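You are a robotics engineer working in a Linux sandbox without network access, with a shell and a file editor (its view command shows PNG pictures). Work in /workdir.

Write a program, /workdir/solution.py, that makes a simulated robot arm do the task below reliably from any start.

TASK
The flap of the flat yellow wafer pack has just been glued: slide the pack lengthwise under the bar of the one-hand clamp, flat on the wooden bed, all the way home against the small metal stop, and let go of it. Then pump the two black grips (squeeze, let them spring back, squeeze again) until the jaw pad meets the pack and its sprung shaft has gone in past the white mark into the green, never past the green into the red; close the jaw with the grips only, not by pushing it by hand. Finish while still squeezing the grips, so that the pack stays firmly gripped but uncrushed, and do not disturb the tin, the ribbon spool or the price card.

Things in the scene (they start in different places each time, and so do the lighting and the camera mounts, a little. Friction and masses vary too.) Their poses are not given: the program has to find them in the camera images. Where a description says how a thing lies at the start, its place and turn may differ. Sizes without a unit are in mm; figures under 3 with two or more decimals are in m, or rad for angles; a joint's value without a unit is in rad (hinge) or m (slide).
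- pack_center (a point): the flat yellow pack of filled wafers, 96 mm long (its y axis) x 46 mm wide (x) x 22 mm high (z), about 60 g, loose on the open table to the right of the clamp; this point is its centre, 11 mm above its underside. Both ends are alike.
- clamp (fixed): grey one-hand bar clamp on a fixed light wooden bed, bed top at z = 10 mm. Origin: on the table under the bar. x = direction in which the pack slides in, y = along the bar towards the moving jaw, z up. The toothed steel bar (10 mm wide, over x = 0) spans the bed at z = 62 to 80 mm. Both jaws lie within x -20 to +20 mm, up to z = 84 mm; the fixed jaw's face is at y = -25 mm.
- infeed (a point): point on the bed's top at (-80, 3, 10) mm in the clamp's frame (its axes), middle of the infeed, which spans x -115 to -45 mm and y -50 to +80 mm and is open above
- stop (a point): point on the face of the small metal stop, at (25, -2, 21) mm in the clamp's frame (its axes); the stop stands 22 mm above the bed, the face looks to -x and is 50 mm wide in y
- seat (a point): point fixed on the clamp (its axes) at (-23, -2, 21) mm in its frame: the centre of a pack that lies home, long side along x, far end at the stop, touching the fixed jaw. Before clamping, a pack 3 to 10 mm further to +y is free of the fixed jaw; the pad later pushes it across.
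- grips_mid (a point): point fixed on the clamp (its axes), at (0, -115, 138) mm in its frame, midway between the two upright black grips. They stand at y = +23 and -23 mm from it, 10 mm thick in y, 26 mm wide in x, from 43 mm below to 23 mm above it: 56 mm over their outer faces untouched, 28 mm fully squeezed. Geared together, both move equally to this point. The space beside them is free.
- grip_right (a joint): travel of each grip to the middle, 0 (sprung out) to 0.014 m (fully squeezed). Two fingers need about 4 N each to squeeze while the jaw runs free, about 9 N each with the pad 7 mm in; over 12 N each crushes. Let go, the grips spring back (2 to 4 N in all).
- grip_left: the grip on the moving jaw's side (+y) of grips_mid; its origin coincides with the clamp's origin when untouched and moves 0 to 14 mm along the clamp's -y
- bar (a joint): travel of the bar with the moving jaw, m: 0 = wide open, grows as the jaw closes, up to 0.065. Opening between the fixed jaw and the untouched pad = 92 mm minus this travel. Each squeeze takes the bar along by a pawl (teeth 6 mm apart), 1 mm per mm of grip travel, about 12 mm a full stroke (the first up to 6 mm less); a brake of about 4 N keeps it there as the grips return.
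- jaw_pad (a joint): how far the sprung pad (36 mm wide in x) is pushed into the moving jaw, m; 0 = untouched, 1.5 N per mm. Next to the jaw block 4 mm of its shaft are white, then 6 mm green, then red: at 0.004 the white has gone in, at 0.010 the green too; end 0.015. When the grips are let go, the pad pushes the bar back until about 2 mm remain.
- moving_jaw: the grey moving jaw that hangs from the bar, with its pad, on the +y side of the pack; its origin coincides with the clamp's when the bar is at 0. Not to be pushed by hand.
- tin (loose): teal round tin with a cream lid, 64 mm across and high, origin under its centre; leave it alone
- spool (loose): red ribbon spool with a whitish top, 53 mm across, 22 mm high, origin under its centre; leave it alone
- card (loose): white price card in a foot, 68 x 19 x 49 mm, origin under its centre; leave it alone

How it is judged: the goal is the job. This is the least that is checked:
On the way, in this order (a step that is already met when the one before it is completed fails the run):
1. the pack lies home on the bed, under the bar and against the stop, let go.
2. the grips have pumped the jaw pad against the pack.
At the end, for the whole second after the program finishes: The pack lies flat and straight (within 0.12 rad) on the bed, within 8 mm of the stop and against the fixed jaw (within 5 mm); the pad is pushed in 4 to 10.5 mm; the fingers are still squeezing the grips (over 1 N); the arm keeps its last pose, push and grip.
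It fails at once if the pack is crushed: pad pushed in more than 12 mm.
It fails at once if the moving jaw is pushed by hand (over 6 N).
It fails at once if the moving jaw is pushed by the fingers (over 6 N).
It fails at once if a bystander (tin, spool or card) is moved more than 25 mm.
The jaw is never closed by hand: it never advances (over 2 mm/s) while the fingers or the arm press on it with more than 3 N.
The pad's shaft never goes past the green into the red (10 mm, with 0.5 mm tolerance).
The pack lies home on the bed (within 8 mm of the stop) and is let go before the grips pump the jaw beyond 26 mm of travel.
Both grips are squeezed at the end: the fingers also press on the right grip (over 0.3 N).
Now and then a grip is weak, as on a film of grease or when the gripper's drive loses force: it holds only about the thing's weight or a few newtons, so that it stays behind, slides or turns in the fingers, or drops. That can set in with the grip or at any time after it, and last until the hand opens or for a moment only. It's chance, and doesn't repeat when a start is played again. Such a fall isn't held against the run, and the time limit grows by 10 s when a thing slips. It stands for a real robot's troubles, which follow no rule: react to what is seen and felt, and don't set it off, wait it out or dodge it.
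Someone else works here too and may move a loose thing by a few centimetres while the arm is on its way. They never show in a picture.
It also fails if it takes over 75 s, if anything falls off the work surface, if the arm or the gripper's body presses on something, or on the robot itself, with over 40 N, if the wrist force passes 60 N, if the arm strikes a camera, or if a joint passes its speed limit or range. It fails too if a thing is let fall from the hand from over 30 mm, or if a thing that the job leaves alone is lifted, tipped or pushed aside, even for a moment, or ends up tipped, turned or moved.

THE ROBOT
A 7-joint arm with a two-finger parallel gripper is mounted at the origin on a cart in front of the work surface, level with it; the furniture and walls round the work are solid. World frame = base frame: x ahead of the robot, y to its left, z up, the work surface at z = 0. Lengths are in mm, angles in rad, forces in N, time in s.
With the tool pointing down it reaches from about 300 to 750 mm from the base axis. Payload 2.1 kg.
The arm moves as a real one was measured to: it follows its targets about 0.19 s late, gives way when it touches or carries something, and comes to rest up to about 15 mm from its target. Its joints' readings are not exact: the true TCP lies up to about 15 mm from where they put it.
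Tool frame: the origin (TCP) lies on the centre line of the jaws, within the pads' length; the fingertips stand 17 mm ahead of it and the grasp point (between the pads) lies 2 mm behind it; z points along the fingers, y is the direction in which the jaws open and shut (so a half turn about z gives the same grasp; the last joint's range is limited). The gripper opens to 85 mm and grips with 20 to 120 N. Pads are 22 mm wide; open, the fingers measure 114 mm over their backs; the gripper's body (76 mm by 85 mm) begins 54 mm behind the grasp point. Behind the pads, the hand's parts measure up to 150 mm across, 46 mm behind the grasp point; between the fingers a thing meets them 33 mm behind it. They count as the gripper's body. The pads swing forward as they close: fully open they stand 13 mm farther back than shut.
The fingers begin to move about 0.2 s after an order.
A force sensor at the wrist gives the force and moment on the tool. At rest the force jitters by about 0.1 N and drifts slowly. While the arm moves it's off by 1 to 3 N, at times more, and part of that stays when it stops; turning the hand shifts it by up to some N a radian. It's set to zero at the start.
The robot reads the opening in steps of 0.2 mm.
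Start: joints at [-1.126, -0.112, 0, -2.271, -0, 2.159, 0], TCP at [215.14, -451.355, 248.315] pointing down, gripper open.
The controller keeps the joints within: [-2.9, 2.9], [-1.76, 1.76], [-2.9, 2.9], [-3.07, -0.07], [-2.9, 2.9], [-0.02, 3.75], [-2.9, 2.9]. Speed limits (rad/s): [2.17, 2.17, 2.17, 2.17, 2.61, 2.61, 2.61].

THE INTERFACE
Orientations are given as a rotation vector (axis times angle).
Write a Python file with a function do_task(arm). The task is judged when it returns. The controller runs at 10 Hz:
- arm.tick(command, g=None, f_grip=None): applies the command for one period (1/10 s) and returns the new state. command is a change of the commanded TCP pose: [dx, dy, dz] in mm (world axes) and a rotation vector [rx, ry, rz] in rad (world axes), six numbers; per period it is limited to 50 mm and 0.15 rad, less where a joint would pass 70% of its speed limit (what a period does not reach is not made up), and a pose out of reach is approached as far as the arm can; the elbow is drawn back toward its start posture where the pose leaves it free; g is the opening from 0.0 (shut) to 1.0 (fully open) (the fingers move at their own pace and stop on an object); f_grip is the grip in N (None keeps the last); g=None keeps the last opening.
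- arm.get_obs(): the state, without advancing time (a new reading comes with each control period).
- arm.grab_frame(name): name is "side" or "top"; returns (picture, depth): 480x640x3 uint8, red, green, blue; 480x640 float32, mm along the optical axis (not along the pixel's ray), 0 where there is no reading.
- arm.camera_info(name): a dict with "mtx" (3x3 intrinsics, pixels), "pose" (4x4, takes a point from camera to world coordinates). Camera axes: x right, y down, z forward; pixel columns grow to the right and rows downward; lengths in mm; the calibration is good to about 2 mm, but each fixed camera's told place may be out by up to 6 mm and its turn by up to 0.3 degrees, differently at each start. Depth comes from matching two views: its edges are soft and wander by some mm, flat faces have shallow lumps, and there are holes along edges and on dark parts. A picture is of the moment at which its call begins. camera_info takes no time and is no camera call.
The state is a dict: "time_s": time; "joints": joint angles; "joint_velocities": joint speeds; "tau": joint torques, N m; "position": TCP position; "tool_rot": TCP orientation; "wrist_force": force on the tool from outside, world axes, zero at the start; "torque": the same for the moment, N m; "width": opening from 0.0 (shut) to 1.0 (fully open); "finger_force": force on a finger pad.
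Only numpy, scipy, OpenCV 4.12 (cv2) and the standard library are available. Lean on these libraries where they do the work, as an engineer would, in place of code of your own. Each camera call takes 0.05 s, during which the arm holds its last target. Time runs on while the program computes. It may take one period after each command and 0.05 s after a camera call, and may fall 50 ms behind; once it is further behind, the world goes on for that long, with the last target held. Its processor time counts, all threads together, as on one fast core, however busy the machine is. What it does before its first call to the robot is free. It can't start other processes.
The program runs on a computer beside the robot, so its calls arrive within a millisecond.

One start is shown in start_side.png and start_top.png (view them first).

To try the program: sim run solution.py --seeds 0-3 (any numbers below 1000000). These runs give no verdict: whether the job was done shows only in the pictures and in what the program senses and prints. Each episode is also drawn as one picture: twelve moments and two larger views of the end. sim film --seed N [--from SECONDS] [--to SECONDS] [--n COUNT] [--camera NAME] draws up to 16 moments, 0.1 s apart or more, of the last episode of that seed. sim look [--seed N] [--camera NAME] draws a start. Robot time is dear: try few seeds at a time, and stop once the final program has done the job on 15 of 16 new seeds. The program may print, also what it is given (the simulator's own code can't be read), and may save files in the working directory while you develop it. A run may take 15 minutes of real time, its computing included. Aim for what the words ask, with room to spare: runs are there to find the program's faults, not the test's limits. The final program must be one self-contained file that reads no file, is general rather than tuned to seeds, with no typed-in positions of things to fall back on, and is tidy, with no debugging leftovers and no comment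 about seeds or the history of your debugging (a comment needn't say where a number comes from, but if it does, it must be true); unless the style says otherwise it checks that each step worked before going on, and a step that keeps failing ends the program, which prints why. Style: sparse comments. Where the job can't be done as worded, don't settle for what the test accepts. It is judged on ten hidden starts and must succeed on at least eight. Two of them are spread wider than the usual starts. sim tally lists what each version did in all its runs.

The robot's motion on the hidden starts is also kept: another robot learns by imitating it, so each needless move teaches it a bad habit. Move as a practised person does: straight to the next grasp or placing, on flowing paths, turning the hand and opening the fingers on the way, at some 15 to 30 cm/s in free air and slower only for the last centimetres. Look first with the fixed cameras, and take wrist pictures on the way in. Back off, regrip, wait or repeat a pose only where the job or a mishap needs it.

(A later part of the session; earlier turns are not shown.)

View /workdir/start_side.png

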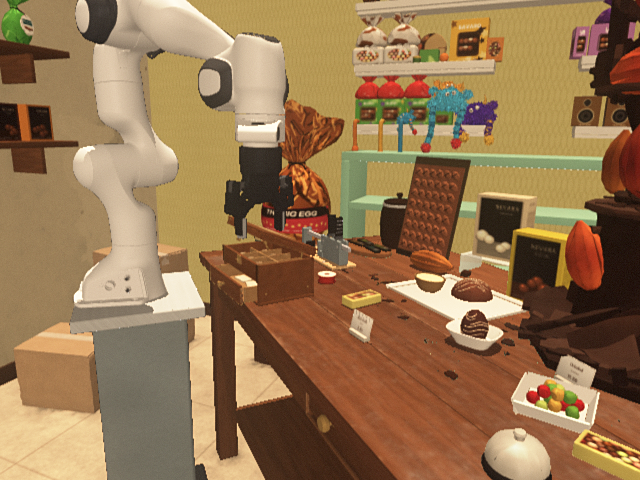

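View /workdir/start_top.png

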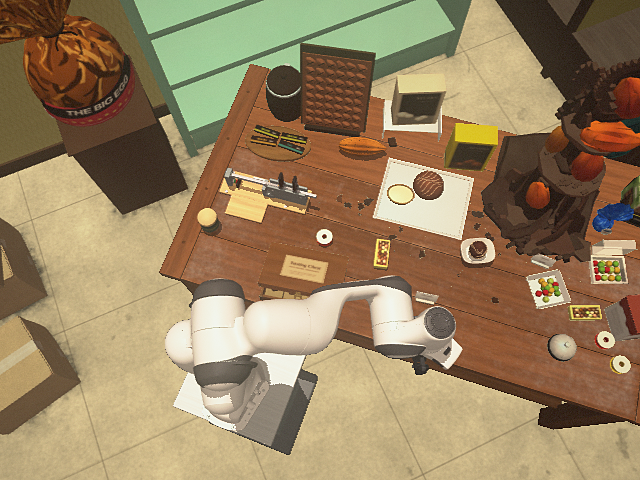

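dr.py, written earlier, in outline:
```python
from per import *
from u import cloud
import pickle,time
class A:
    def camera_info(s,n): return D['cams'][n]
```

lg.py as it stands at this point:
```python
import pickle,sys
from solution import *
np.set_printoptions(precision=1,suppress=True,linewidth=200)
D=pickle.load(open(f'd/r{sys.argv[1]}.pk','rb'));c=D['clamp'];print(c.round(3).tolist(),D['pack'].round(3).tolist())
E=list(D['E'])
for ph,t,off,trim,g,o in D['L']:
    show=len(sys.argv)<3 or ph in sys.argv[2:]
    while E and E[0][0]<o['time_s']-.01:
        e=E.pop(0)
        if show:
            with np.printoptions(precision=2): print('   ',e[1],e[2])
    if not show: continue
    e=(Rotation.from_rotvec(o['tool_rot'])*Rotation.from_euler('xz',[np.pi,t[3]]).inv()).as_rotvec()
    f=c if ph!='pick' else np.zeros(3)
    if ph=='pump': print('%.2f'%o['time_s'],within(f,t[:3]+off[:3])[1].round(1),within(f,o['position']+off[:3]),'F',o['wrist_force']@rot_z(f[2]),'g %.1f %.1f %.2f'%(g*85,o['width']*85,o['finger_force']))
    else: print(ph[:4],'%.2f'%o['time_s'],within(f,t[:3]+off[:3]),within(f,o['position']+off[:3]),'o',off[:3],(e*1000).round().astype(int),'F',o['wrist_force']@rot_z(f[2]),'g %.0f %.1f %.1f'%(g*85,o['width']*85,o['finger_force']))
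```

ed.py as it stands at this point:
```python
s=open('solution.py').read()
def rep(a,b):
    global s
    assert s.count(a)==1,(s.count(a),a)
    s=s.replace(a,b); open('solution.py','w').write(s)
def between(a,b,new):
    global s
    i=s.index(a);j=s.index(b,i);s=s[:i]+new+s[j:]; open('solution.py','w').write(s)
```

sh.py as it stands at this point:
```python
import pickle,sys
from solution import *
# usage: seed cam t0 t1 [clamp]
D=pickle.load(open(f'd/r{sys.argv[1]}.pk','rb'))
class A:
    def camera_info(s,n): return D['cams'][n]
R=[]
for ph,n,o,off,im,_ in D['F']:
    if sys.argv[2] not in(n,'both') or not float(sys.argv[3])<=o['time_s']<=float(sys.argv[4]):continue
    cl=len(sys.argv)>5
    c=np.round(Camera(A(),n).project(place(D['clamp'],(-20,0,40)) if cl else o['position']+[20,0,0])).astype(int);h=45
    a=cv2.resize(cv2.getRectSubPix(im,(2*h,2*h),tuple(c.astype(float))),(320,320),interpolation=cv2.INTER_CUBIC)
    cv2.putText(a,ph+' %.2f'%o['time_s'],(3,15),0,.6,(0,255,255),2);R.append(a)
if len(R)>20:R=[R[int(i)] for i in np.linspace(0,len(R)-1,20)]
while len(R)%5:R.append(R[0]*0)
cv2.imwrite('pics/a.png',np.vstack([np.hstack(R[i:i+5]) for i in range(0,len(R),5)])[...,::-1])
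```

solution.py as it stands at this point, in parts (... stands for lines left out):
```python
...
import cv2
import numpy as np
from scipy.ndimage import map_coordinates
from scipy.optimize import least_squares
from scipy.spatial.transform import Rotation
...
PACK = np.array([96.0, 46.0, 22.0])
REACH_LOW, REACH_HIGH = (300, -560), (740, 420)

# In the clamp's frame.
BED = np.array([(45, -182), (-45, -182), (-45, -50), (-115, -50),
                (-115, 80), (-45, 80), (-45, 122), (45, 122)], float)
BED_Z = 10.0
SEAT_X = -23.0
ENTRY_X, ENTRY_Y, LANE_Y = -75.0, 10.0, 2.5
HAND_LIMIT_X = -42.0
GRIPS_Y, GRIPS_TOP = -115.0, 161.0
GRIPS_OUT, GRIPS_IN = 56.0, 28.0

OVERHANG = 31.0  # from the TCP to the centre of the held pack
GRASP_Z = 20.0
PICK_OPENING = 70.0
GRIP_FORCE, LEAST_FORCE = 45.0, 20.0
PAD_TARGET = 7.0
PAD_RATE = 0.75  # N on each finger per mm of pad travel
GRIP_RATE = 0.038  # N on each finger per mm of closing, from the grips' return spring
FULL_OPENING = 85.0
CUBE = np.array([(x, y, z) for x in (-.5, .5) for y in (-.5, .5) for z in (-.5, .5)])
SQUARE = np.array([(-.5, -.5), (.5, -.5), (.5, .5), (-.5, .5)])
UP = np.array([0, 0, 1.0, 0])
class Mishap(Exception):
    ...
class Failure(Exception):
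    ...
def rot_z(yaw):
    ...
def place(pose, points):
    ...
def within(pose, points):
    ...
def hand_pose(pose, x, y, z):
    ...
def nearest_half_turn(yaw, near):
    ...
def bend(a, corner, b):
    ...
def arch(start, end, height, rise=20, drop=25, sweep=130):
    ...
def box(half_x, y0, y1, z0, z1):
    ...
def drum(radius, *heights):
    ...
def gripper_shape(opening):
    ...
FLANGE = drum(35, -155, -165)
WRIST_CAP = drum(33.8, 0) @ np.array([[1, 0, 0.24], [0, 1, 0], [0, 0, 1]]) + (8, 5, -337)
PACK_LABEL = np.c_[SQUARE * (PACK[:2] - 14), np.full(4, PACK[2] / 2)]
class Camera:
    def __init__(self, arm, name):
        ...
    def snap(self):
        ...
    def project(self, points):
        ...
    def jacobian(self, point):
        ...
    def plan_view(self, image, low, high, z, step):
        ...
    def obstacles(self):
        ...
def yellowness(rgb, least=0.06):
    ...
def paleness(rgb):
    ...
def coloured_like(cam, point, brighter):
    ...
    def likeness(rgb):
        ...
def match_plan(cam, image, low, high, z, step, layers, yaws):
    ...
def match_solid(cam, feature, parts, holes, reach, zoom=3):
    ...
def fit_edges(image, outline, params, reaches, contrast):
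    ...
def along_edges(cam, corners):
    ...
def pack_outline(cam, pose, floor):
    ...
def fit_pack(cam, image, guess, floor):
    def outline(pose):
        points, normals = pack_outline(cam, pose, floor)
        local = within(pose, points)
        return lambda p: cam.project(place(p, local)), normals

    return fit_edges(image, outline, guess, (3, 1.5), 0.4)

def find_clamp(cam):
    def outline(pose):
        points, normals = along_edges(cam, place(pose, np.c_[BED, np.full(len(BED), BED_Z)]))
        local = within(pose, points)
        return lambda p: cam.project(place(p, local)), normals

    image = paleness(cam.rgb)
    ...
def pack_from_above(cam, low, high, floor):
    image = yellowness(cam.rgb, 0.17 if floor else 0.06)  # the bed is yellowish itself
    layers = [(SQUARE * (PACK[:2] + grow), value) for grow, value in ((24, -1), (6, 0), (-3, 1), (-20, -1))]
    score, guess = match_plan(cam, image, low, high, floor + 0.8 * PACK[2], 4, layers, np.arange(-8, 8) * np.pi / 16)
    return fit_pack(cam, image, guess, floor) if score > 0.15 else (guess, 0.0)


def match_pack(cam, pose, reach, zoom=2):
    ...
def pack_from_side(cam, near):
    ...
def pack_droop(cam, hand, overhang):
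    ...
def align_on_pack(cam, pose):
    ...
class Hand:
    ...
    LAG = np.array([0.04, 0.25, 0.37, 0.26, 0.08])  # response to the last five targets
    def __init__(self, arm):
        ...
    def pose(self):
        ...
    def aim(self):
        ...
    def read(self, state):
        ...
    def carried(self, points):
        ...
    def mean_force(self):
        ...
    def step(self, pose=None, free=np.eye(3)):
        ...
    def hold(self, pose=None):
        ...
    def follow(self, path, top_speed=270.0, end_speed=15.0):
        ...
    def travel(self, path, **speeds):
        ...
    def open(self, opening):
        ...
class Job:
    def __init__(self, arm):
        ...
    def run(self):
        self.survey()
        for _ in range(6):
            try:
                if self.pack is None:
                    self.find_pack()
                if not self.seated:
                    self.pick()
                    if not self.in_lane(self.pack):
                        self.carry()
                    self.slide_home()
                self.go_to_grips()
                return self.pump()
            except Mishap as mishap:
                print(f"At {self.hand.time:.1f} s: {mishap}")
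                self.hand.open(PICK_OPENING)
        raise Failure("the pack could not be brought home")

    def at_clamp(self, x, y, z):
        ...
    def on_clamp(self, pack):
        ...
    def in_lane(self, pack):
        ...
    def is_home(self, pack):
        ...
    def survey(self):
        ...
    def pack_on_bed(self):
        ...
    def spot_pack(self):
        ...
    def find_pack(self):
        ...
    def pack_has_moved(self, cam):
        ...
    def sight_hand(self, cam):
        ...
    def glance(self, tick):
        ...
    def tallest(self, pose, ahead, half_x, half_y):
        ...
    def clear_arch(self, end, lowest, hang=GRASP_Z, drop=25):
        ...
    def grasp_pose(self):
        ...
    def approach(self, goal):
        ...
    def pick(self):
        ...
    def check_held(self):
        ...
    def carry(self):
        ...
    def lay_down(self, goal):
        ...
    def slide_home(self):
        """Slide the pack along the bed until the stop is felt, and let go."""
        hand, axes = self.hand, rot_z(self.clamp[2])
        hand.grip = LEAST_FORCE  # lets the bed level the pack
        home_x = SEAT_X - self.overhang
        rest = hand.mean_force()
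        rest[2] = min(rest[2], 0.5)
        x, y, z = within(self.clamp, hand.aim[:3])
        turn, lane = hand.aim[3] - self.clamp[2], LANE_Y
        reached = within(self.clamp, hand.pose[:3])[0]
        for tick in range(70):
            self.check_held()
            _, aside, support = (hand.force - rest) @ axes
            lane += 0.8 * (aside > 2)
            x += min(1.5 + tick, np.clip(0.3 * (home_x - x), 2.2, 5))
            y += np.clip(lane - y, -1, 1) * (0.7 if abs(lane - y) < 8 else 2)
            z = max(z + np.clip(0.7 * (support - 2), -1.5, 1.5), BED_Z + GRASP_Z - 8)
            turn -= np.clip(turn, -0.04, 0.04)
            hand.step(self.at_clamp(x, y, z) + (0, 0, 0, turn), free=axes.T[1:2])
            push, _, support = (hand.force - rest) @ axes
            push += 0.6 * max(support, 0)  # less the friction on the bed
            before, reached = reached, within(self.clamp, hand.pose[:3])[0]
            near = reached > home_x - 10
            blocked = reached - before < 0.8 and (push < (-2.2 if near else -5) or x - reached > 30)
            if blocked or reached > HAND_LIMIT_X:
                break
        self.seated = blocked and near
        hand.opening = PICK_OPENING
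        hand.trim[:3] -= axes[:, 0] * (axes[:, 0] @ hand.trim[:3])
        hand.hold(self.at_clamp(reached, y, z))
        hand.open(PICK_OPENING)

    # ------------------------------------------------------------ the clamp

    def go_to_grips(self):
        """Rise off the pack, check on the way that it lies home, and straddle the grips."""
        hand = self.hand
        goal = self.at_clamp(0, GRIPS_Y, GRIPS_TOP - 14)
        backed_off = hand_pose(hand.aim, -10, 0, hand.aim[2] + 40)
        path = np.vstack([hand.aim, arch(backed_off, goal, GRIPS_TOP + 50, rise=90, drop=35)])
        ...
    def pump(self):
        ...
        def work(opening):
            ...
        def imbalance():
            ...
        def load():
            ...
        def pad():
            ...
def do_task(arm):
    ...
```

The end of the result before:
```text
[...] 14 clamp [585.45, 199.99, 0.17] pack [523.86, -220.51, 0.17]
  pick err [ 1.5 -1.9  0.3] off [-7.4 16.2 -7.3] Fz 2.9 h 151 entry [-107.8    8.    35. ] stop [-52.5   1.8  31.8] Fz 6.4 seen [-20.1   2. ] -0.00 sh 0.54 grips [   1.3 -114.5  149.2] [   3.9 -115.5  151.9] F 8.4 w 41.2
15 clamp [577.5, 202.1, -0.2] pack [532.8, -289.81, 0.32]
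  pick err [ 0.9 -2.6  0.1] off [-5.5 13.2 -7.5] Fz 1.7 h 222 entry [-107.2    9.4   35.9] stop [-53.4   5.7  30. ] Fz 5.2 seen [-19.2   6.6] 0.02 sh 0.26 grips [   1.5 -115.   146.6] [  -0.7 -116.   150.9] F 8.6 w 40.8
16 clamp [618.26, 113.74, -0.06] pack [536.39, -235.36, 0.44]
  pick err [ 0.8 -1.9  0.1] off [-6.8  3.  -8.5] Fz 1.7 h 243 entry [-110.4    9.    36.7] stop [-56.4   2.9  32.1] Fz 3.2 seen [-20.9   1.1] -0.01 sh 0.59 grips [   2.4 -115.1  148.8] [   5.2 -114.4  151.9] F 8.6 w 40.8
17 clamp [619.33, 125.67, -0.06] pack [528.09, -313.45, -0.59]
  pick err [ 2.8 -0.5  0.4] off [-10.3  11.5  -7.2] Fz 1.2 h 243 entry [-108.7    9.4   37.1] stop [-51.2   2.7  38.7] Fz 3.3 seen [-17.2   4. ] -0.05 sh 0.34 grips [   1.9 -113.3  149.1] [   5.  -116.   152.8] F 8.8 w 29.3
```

```bash
cd /workdir; cat > seat.py <<'E'
import pickle,sys
from solution import *
from dr import draw
R=[]
for s in sys.argv[1:]:
    D=pickle.load(open(f'd/r{s}.pk','rb'));c=D['clamp']
    class A:
        def camera_info(s,n): return D['cams'][n]
    cam=Camera(A(),'top');V=[];J=Job.__new__(Job);J.top=cam;J.clamp=c
    for ph,n,o,off,im,_ in D['F']:
        if ph=='go_to_grips' and within(c,o['position']+off[:3])[1]>-40:
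            cam.rgb=im;p,sh=J.pack_on_bed();V.append((sh,p,im))
    print(s,[(round(float(v[0]),2),np.round(J.on_clamp(v[1]),2).tolist()) for v in V])
    sh,p,im=max(V,key=lambda v:v[0]);u=cam.project(place(c,(-35,0,20)))
    a=draw(cam,im,[place(p,CUBE*PACK+(0,0,21))],0,u,20,5);cv2.putText(a,s,(3,15),0,.6,(0,255,255),2)
    R.append(np.vstack([a,draw(cam,yellowness(im,.17)*255,[],0,u,20,5),draw(cam,D['F'][-2][4],[place(c,CUBE*PACK+(-23,-2,21))],0,u,20,5)]))
while len(R)%7:R.append(R[0]*0)
cv2.imwrite('pics/a.png',np.vstack([np.hstack(R[i:i+7]) for i in range(0,len(R),7)])[...,::-1])
E
python3 seat.py 0 2 3 4 5 7 10 11 12 13 14 15 16 17; python3 lg.py 13 pick | tr -s ' ' | tail -32;  python3 lg.py 11 slide_home | tr -s ' '
```

View /workdir/pics/a.png

```text
0 [(0.56, [-21.29, 8.2, 0.05]), (0.6, [-21.45, 7.98, 0.03]), (0.61, [-20.81, 6.36, -0.03])]
2 [(0.51, [-18.82, 7.52, -0.05]), (0.51, [-18.87, 8.85, 0.02]), (0.56, [-18.65, 7.27, -0.03])]
3 [(0.44, [-20.9, 4.51, 0.01]), (0.57, [-21.0, 4.41, -0.0]), (0.56, [-20.57, 4.73, 0.01])]
4 [(0.5, [-21.87, 10.25, 0.07]), (0.51, [-21.75, 9.57, 0.04]), (0.59, [-21.34, 9.19, 0.03])]
5 [(0.34, [-21.65, 12.43, 0.05]), (0.41, [-20.98, 11.74, 0.09]), (0.43, [-21.58, 10.09, 0.06])]
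7 [(0.41, [-22.56, 11.15, 0.03]), (0.44, [-21.56, 10.0, 0.05]), (0.51, [-21.73, 9.39, -0.01])]
10 [(0.21, [-18.76, 5.47, -0.04]), (0.31, [-19.07, 7.62, 0.09]), (0.29, [-19.36, 4.36, -0.02])]
11 [(0.5, [-22.28, 9.46, 0.11]), (0.47, [-21.71, 9.7, 0.12]), (0.5, [-20.82, 8.02, 0.05])]
12 [(0.51, [-21.03, 9.91, 0.11]), (0.54, [-21.04, 8.7, 0.07]), (0.5, [-20.92, 7.54, -0.04])]
13 [(0.26, [-20.72, 6.44, 0.06]), (0.33, [-20.33, 8.06, 0.1]), (0.32, [-21.43, 6.72, 0.06])]
14 [(0.46, [-20.3, 1.65, 0.01]), (0.54, [-20.06, 2.05, -0.0]), (0.5, [-20.0, 1.53, 0.0])]
15 [(0.23, [-25.54, 11.84, 0.19]), (0.23, [-20.28, 12.86, 0.18]), (0.26, [-19.18, 6.59, 0.02])]
16 [(0.54, [-20.66, 1.46, 0.0]), (0.59, [-20.87, 1.11, -0.01]), (0.56, [-21.09, 1.46, -0.02])]
17 [(0.29, [-20.54, 5.7, 0.09]), (0.24, [-22.38, 4.73, 0.07]), (0.34, [-17.22, 4.02, -0.05])]
 pack_from_side (array([ 530.72, -352.06, 0.59]), np.float64(0.75))
pick 0.85 [ 300.3 -426.8 211.2] [ 261.9 -429.2 224.1] o [ 7. 9.5 -4.9] [ 5 7 -213] F [ 1.3 -1.8 -0.1] g 70 69.9 0.0
pick 0.95 [ 317.1 -422. 204.1] [ 278.9 -424.8 218.1] o [ 7. 9.5 -4.9] [ 4 6 -212] F [-0.8 -2.1 0.3] g 70 69.9 0.0
 pack_from_above (array([ 530.65, -352.79, 0.53]), np.float64(0.7638888888888888))
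pick 1.10 [ 342.3 -414.9 193.5] [ 306.2 -416.2 207.2] o [ 6.7 10.6 -5.2] [ 5 4 -214] F [ 0.8 -2.4 -0.3] g 70 69.9 0.0
pick 1.20 [ 359. -410.2 186.5] [ 322.9 -412.2 200.5] o [ 6.7 10.6 -5.2] [ 6 2 -212] F [-0.1 -1.9 0.1] g 70 69.9 0.0
 pack_from_side (array([ 530.81, -351.95, 0.59]), np.float64(0.7236842105263158))
pick 1.35 [ 384.2 -403.1 175.8] [ 348.8 -405.9 189.6] o [ 6.3 10.6 -5.5] [ 9 -2 -214] F [-0.4 -1. -0.6] g 70 69.9 0.0
pick 1.45 [ 400.9 -398.4 168.3] [ 364.8 -402.3 183.1] o [ 6.3 10.6 -5.5] [ 10 -2 -211] F [ 0.2 -2. -0.9] g 70 69.9 0.0
 pack_from_side (array([ 513.2 , -379.03, 0.6 ]), np.float64(0.6375))
pick 1.60 [ 418.7 -397.9 159.1] [ 390.3 -395.7 172.3] o [ 6.1 10.6 -5.8] [ 11 -3 -202] F [ 1.6 -1.1 -0.7] g 70 69.9 0.0
 pack_from_above (array([ 551.2 , -401.03, 1.96]), 0.0)
pick 1.75 [ 440.4 -397.5 148.3] [ 409.3 -393.7 162.7] o [ 5.4 10. -6. ] [ 11 -1 -230] F [ 1.7 -2.2 1.1] g 70 69.9 0.0
pick 1.85 [ 454.5 -397.2 140.2] [ 421.7 -394.3 157. ] o [ 5.4 10. -6. ] [ 9 1 -232] F [-0.3 -3. 0.8] g 70 69.9 0.0
 pack_from_side (array([ 512.66, -380.11, 0.6 ]), np.float64(0.654320987654321))
pick 2.00 [ 471.6 -396.8 122. ] [ 443.8 -394.6 145.6] o [ 5.8 9.8 -6.6] [ 9 1 -210] F [ 3. -4.9 -1. ] g 70 69.9 0.0
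pick 2.10 [ 479.5 -396.6 106.4] [ 456.1 -395.1 136.3] o [ 5.8 9.8 -6.6] [ 7 1 -174] F [ 2.5 -3.4 1.5] g 70 69.9 0.0
 pack_from_side (array([ 512.4 , -379.97, 0.6 ]), np.float64(0.6296296296296297))
pick 2.25 [ 485.8 -396.5 81.4] [ 472. -395.3 115.9] o [ 5.8 9.8 -6.6] [ 8 2 -109] F [ 3.8 -4.4 0. ] g 70 69.9 0.0
pick 2.35 [ 487.3 -396.5 66.2] [ 478.9 -395.7 100. ] o [ 5.8 9.8 -6.6] [ 8 2 -70] F [ 2.3 -3.2 -0.5] g 70 69.9 0.0
 pack_from_above (array([ 472.07, -436.7 , 2.14]), np.float64(0.18666666666666668))
pick 2.50 [ 487.6 -396.5 47.1] [ 484.7 -395.6 72.9] o [ 5.1 9.3 -6.8] [ 14 1 -29] F [ 2.8 -2.8 -0.1] g 70 69.9 0.0
pick 2.60 [ 487.6 -396.5 37.2] [ 486.8 -395.6 57.8] o [ 5.1 9.3 -6.8] [ 16 0 -17] F [ 2.7 -3. 0.6] g 70 69.9 0.0
 pack_from_side (array([ 512.97, -378.82, 0.6 ]), np.float64(0.49382716049382713))
pick 2.75 [ 487.6 -396.5 26.6] [ 485.6 -395.5 39.5] o [ 2.8 9.9 -6.3] [16 0 -8] F [ 2.5 -2.8 -0.4] g 70 69.9 0.0
pick 2.85 [ 487.6 -396.5 22.3] [ 486.6 -396.1 31.4] o [ 2.8 9.9 -6.3] [15 0 -6] F [ 2.6 -3.1 -0.2] g 70 69.9 0.1
 pack_from_side (array([ 512.72, -379.5 , 0.6 ]), np.float64(0.525))
pick 3.00 [ 487.6 -396.5 20. ] [ 487.7 -396.7 24.1] o [ 2.2 10. -5.7] [11 0 -2] F [ 2. -3. -0.1] g 70 69.9 0.1
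pick 3.10 [ 487.6 -396.5 20. ] [ 489.2 -397.3 22.5] o [ 2.2 10. -5.7] [ 7 -1 0] F [ 2.4 -2.9 0.9] g 0 69.9 0.0
pick 3.20 [ 487.6 -396.5 20. ] [ 489.6 -397.9 22.5] o [ 2.2 10. -5.7] [3 0 1] F [ 2.8 -3.1 0.3] g 0 69.9 0.0
pick 3.30 [ 487.6 -396.5 20. ] [ 489.4 -398.5 22.3] o [ 2.2 10. -5.7] [0 1 3] F [ 2.5 -2.8 2.9] g 0 57.0 0.0
pick 3.40 [ 487.6 -396.5 20. ] [ 491.6 -400. 24. ] o [ 2.2 10. -5.7] [-6 -3 5] F [ 3.9 -3.9 0.8] g 0 45.1 46.8
[526.431, 179.386, -0.211] [481.075, -308.537, 0.303]
slid 7.35 [-104.5 9.3 32.6] [-108.7 9.2 34.9] o [-20. -1.5 -7. ] [ 2 11 -4] F [ 1.2 0.9 -1.5] g 0 45.3 47.8
slid 7.45 [-102. 8.6 31.1] [-105.9 10.6 33.9] o [-20. -1.5 -7. ] [ 2 8 -4] F [ 1.1 0.9 -0.5] g 0 45.3 47.8
slid 7.55 [-98.5 7.9 29.9] [-103.2 10.9 33.2] o [-20. -1.5 -7. ] [ 0 4 -6] F [ 1. 0.7 -0.6] g 0 45.3 47.8
slid 7.65 [-94. 7.2 28.7] [-100.4 10.3 32.3] o [-20. -1.5 -7. ] [-1 1 -8] F [ 1.3 1.1 -0.4] g 0 45.3 47.8
slid 7.75 [-89. 6.5 27.5] [-97. 9.1 31.3] o [-20. -1.5 -7. ] [ -3 -1 -13] F [ 1.3 0.8 -0.1] g 0 45.3 47.8
slid 7.85 [-84. 5.8 26.6] [-92.6 7.8 30.4] o [-20. -1.5 -7. ] [ -5 -4 -14] F [0.9 0.7 0.7] g 0 45.3 47.9
slid 7.95 [-79. 5.1 26.3] [-87.2 6.8 30.2] o [-20. -1.5 -7. ] [ -6 -8 -12] F [0.2 1.3 0.7] g 0 45.3 47.9
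slid 8.05 [-74. 4.4 26. ] [-81.4 5.7 30. ] o [-20. -1.5 -7. ] [ -6 -11 -8] F [ 0.5 -0.1 0.5] g 0 45.3 47.9
slid 8.15 [-69. 3.7 25.5] [-75.6 4.9 29.9] o [-20. -1.5 -7. ] [ -6 -15 -4] F [1.2 1.3 1.5] g 0 45.3 48.1
slid 8.25 [-64.5 3. 25.8] [-70. 4.6 29.9] o [-20. -1.5 -7. ] [ -3 -18 -1] F [0.5 0.8 1.6] g 0 45.3 48.0
slid 8.35 [-61.3 2.6 26. ] [-64.7 4.5 29.9] o [-20. -1.5 -7. ] [ 1 -20 1] F [0.6 0.3 1.5] g 0 45.3 48.1
slid 8.45 [-59.1 2.5 26.2] [-59.9 4.7 29.9] o [-20. -1.5 -7. ] [ 5 -22 2] F [0.3 0.5 1.9] g 0 45.3 48.1
slid 8.55 [-56.9 2.5 26.7] [-56.1 4.9 29.8] o [-20. -1.5 -7. ] [ 8 -22 2] F [-1.5 1.7 4.8] g 0 45.3 48.1
slid 8.65 [-54.7 2.5 28.2] [-56. 4.9 29.9] o [-20. -1.5 -7. ] [ 8 -15 1] F [-2.2 0.4 3.8] g 0 45.3 48.1
slid 8.75 [-52.5 2.5 29.7] [-55.9 5. 30. ] o [-20. -1.5 -7. ] [ 6 -9 2] F [-2.7 0.9 2.3] g 0 45.3 47.9
slid 8.85 [-55.9 2.5 29.7] [-55.8 5. 30.4] o [-20. -1.5 -7. ] [ 5 -3 1] F [-2.3 0.8 2.1] g 70 45.3 47.7
slid 8.95 [-55.9 2.5 29.7] [-56. 5.1 30.2] o [-20. -1.5 -7. ] [ 4 -1 0] F [0.6 0.6 2.5] g 70 45.3 47.9
slid 9.05 [-55.9 2.5 29.7] [-56.1 4.7 29.8] o [-20. -1.5 -7. ] [ 3 -1 1] F [1.2 0.8 0.3] g 70 58.2 0.0
```

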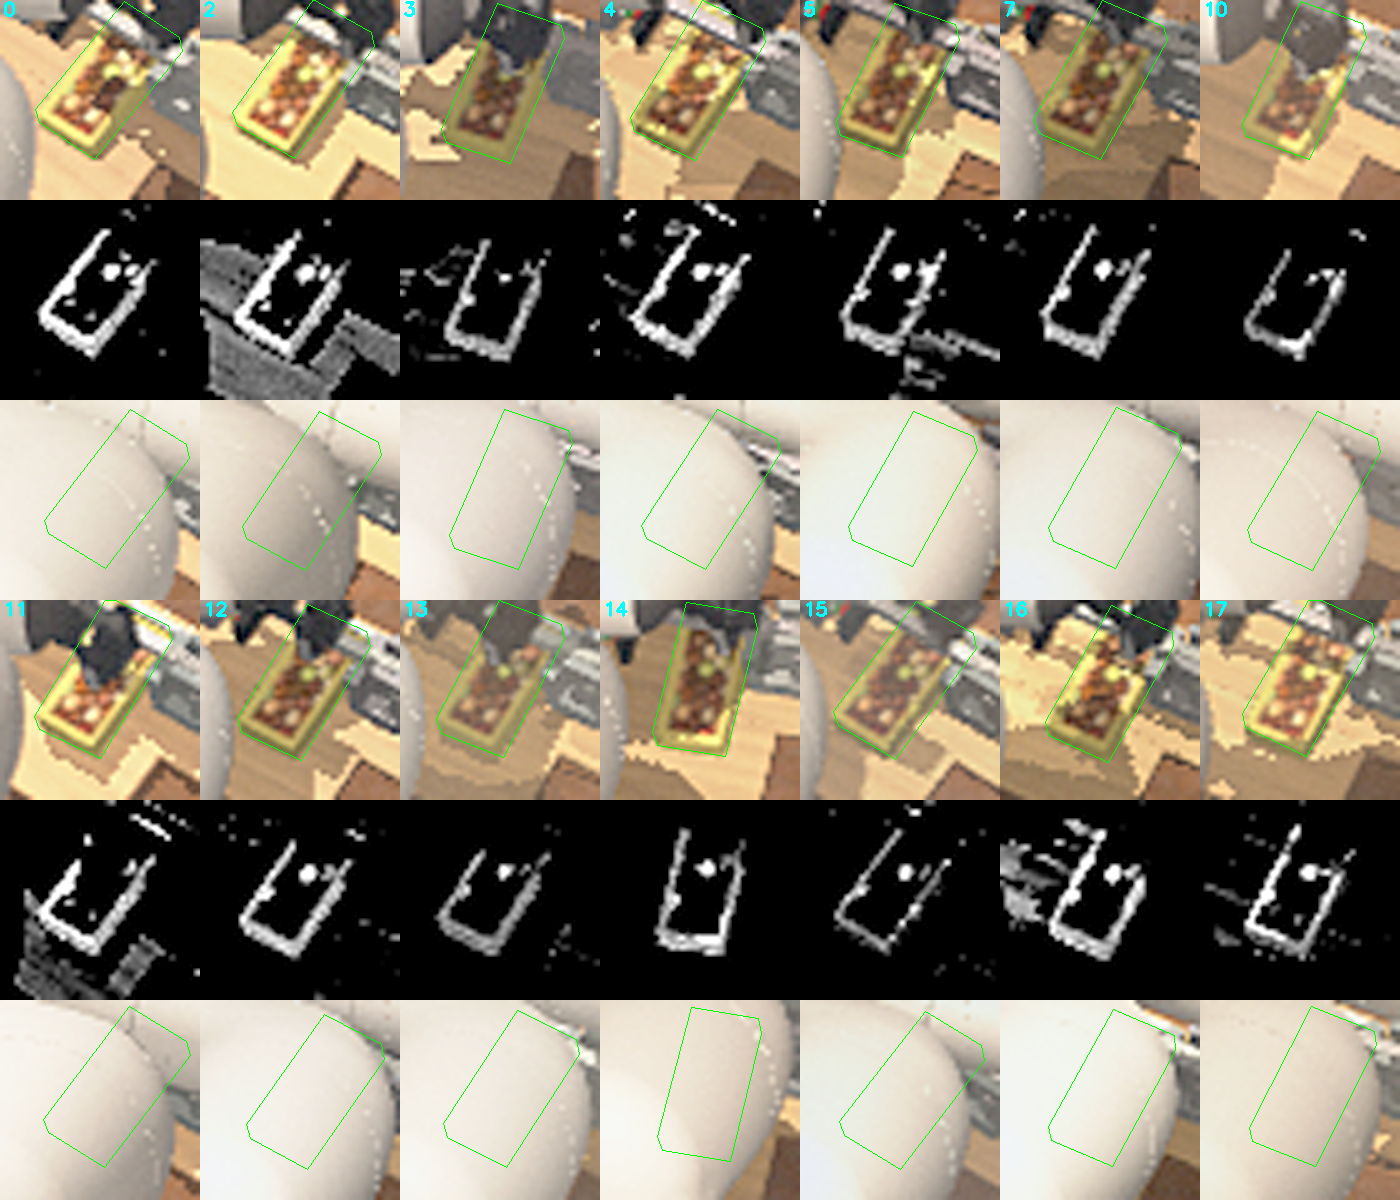

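```bash
cd /workdir; python3 - <<'E'
from ed import *
rep('''        local = within(pose, points)
        return lambda p: cam.project(place(p, local)), normals

    return fit_edges(image, outline, guess, (3, 1.5), 0.4)''','''        local = within(pose, points)
        shown = local[:, 0] < (0 if floor else np.inf)  # on the bed the bar may hide the far half
        return lambda p: cam.project(place(p, local[shown])), normals[shown]

    return fit_edges(image, outline, guess, (3, 1.5), 0.25 if floor else 0.4)''')
rep("0.17 if floor","0.14 if floor")
rep("np.clip(lane - y, -1, 1) * (0.7 if abs(lane - y) < 8 else 2)","np.clip(0.3 * (lane - y), -1.5, 1.5)")
rep("-75.0, 10.0, 2.5","-75.0, 8.0, 2.5")
E
python3 seat.py 0 2 3 4 5 7 10 11 12 13 14 15 16 17
cat > inh.py <<'E'
import pickle,sys
from solution import *
from dr import draw
np.set_printoptions(precision=1,suppress=True,linewidth=200);R=[]
for s in sys.argv[1:]:
    D=pickle.load(open(f'd/r{s}.pk','rb'))
    class A:
        def camera_info(s,n): return D['cams'][n]
    cam=Camera(A(),'side');cam.mtx=D['smtx'];V=[];S=[]
    top=Camera(A(),'top');top.rgb=D['F'][0][4];p=pack_from_above(top,REACH_LOW,REACH_HIGH,0)[0]
    R.append(draw(cam,D['F'][1][4],[place(p,CUBE*PACK+(0,0,11))],0,cam.project(place(p,(0,0,11))),25,4))
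    for ph,n,o,off,im,_ in D['F']:
        if ph!='carry' or n!='side':continue
        M=Rotation.from_rotvec(o['tool_rot']);car=lambda p:M.apply(p)+o['position']+off[:3];cam.rgb=im
        P=[car(p) for p in gripper_shape(o['width']*85)]
        s1,sh1=match_solid(cam,coloured_like(cam,P[-1].mean(0)-(0,0,8),70),P,[car(FLANGE)],8)
        Q=[car(q*(1,-1,-1)+(31,0,9)) for q in(CUBE*PACK,PACK_LABEL)]
        s2,sh2=match_solid(cam,yellowness,Q[:1],Q[1:],8);S.append((round(s2,2),*sh2.round().astype(int).tolist()))
        V.append(np.linalg.solve((cam.jacobian(o['position'])@M.as_matrix())[:,[0,2]],sh2-sh1)+(31,9))
    print(s,np.median(V[:3],0),S)
cv2.imwrite('pics/a.png',np.vstack([np.hstack(R[i:i+7]) for i in range(0,len(R),7)])[...,::-1])
E
python3 inh.py 0 2 3 4 5 7 10 11 12 13 14 15 16 17
```

View /workdir/pics/a.png

```text
0 [(0.92, [-20.86, 6.78, -0.0]), (1.0, [-21.05, 6.36, -0.02]), (1.0, [-20.95, 6.2, -0.03])]
2 [(0.91, [-18.77, 8.15, -0.01]), (0.91, [-18.76, 8.76, 0.01]), (0.42, [-66.17, 8.56, 0.01])]
3 [(0.94, [-20.85, 4.55, 0.01]), (0.97, [-20.88, 4.51, 0.0]), (0.94, [-20.55, 4.43, -0.0])]
4 [(0.81, [-21.36, 8.31, 0.01]), (0.91, [-21.34, 8.53, 0.0]), (0.92, [-21.04, 8.1, -0.01])]
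5 [(0.65, [-20.96, 9.7, -0.06]), (0.76, [-21.46, 9.6, 0.03]), (0.74, [-21.23, 8.48, -0.02])]
7 [(0.69, [-21.98, 9.7, -0.03]), (0.89, [-21.79, 9.06, 0.01]), (0.74, [-21.78, 8.74, -0.01])]
10 [(0.94, [-19.65, 4.52, -0.01]), (0.74, [-19.19, 6.31, 0.05]), (0.77, [-19.89, 5.19, 0.03])]
11 [(0.94, [-20.92, 7.9, 0.04]), (0.89, [-20.61, 6.96, 0.02]), (0.83, [-21.09, 6.31, -0.0])]
12 [(0.85, [-21.1, 7.33, 0.02]), (0.88, [-21.01, 7.95, 0.04]), (0.74, [-20.82, 7.3, -0.03])]
13 [(0.76, [-21.08, 7.04, 0.04]), (0.85, [-21.13, 6.88, 0.02]), (0.82, [-21.24, 7.27, 0.04])]
14 [(0.86, [-20.48, 2.28, 0.03]), (0.83, [-20.35, 2.41, 0.03]), (0.82, [-20.25, 2.11, 0.03])]
15 [(0.6, [-18.47, 9.14, 0.07]), (0.62, [-18.72, 7.93, 0.03]), (0.54, [-19.03, 7.52, -0.01])]
16 [(0.91, [-20.75, 1.17, -0.0]), (0.97, [-20.9, 1.23, -0.01]), (0.89, [-21.14, 0.96, -0.03])]
17 [(0.83, [-21.44, 3.6, -0.01]), (0.69, [-21.33, 3.51, -0.02]), (0.6, [-18.68, 2.23, -0.11])]
0 [32.4 10.6] [(0.33, 1, 0), (0.31, 1, 0), (0.34, 1, 1), (0.35, 1, 1), (0.34, 1, 0), (0.37, 1, 0), (0.46, 0, 0), (0.42, 0, 0), (0.17, -1, 0), (0.0, 6, -3)]
2 [24.5  6.7] [(0.33, -2, 0), (0.32, -2, 0), (0.32, -2, 0), (0.37, -1, 0), (0.32, -1, -1), (0.33, -1, -1), (0.4, -2, -1), (0.42, -1, -1), (0.18, -2, -1), (0.01, 5, -7)]
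3 [26.9 11. ] [(0.32, -1, 1), (0.33, -1, 1), (0.35, -1, 1), (0.38, -1, 2), (0.33, 0, 2), (0.4, -1, 2), (0.43, 0, 2), (0.38, 0, 2), (0.1, 0, 1), (0.01, -6, -2)]
4 [25.3  9.9] [(0.19, -1, 1), (0.23, -1, 1), (0.26, -1, 0), (0.37, 0, 1), (0.34, 0, 0), (0.3, 0, 1), (0.36, -1, 0), (0.38, -1, 0), (0.34, -3, -1), (0.22, -3, -1)]
5 [32.2  9.3] [(0.23, 0, 0), (0.22, 1, 0), (0.23, 1, 0), (0.26, -1, 0), (0.28, 0, 0), (0.3, -1, 0), (0.25, -1, 0), (0.3, -1, 0), (0.33, -2, 0), (0.36, -2, 0), (0.22, -3, 0), (0.15, 2, -1)]
7 [30.  13.4] [(0.32, -1, 1), (0.28, 1, 2), (0.27, 1, 2), (0.31, 1, 2), (0.34, 1, 2), (0.37, -1, 2), (0.4, 1, 1), (0.45, 1, 2), (0.16, -1, 1), (0.02, -1, 2)]
10 [35.1 12.4] [(0.25, 1, 0), (0.25, 1, 1), (0.31, 2, 1), (0.27, 2, 1), (0.28, 1, 1), (0.32, 2, 1), (0.41, 0, 1), (0.36, 1, 0), (0.0, 2, 4)]
11 [34.2 10.4] [(0.24, 0, 1), (0.25, 1, 1), (0.25, 2, 2), (0.26, -1, 2), (0.29, -3, 1), (0.34, -1, 1), (0.42, -2, 1), (0.44, -2, 1), (0.31, -2, 1), (0.01, 8, -6)]
12 [32.3 11. ] [(0.25, 2, 0), (0.28, 2, 0), (0.27, 3, 0), (0.34, 0, 1), (0.34, 2, 0), (0.36, 1, 0), (0.35, 1, 0), (0.4, 1, 0), (0.46, 1, 0), (0.43, 0, 0), (0.22, 0, 0), (0.11, 0, -2)]
13 [30.9 12.5] [(0.3, 1, 2), (0.31, 1, 2), (0.3, 2, 1), (0.36, 0, 2), (0.4, 0, 1), (0.4, 1, 1), (0.36, 2, 1), (0.4, 0, 1), (0.45, 1, 0), (0.44, 1, 0), (0.32, 1, 0), (0.15, 0, 0)]
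14 [31.1 11.7] [(0.3, 1, 1), (0.29, 0, 1), (0.33, 0, 1), (0.32, -1, 0), (0.33, 0, 0), (0.36, 0, 0), (0.2, -1, 0), (0.06, -1, 0)]
15 [32.2  9. ] [(0.28, 0, 0), (0.28, 0, 1), (0.27, 2, 1), (0.28, 2, 0), (0.33, -1, 0), (0.33, 0, 0), (0.41, -1, -1), (0.47, 0, -1), (0.41, 0, -1), (0.23, -1, -1)]
16 [29.8 11.5] [(0.29, 0, 1), (0.28, 0, 1), (0.31, 2, 1), (0.33, 0, 1), (0.35, 1, 1), (0.37, 1, 1), (0.42, 1, 1), (0.4, 1, 1), (0.16, 0, 1)]
17 [26.8 14.2] [(0.33, -1, 1), (0.29, -1, 2), (0.33, -1, 2), (0.36, -1, 2), (0.31, -1, 2), (0.31, -2, 2), (0.33, -2, 1), (0.4, -2, 1), (0.22, -2, 2), (0.16, -2, 1)]
```

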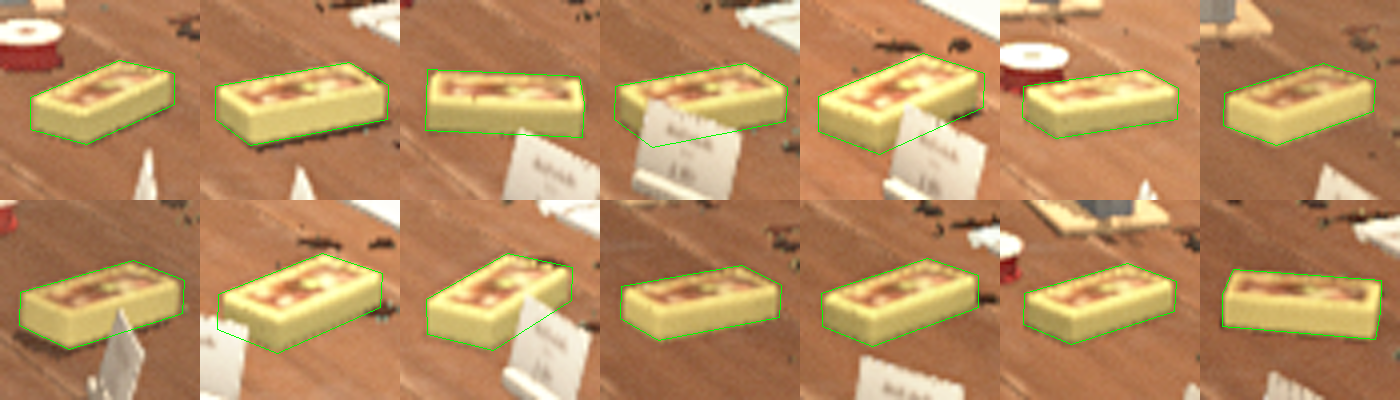

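```bash
cd /workdir; sim tally; python3 sh.py 13 both 0 4.6; python3 lg.py 13 carry | head -8
```

View /workdir/pics/a.png

```text
version 1, cap.py: 2 runs, on seeds 0-1; peak wrist force 0 N, highest fall 0 mm, largest shift of a thing to be left alone 0 mm
version 2, cap.py: 8 runs, on seeds 0-7; peak wrist force 0 N, highest fall 0 mm, largest shift of a thing to be left alone 0 mm
version 3, ex.py: 1 runs, on seeds 6; peak wrist force 14 N, highest fall 2 mm, largest shift of a thing to be left alone 0 mm
version 4, dev.py: 1 runs, on seeds 1; peak wrist force 10 N, highest fall 0 mm, largest shift of a thing to be left alone 0 mm
version 5, dev.py: 1 runs, on seeds 3; peak wrist force 10 N, highest fall 0 mm, largest shift of a thing to be left alone 0 mm
version 6, dev.py: 5 runs, on seeds 0,2,4-5,7; peak wrist force 9 N, highest fall 1 mm, largest shift of a thing to be left alone 0 mm
version 7, dev.py: 8 runs, on seeds 10-17; peak wrist force 10 N, highest fall 1 mm, largest shift of a thing to be left alone 4 mm
The program as it stands hasn't run.
[632.671, 225.675, -0.104] [513.201, -379.034, 0.597]
carr 3.50 [ -79.9 -633.8   20. ] [ -75.6 -637.3   23.7] o [ 2.2 10.  -5.7] [-9 -1  6] F [ 2.  -1.6  2.5] g 0 45.1 47.1
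carr 3.65 [ -79.9 -633.8   20.9] [ -76.7 -637.    23.7] o [ 1.  10.5 -5.7] [-11   1   8] F [ 2.  -1.5  6.1] g 0 45.1 47.5
carr 3.75 [ -79.9 -633.8   30.4] [ -76.6 -637.    23.7] o [ 1.  10.5 -5.7] [-12   2   8] F [ 2.  -1.4  5. ] g 0 45.1 47.4
    pack_droop 0.0
carr 3.90 [ -79.9 -633.6   56. ] [ -76.5 -637.1   24. ] o [ 1.  10.5 -5.7] [-12   1   9] F [ 3.1 -2.4  0. ] g 0 45.1 47.0
carr 4.00 [ -79.9 -632.1   80.4] [ -75.2 -638.3   28.1] o [ 1.  10.5 -5.7] [-15  -3  10] F [ 3.4 -3.4 -2.6] g 0 45.1 46.8
    pack_droop 0.0
```

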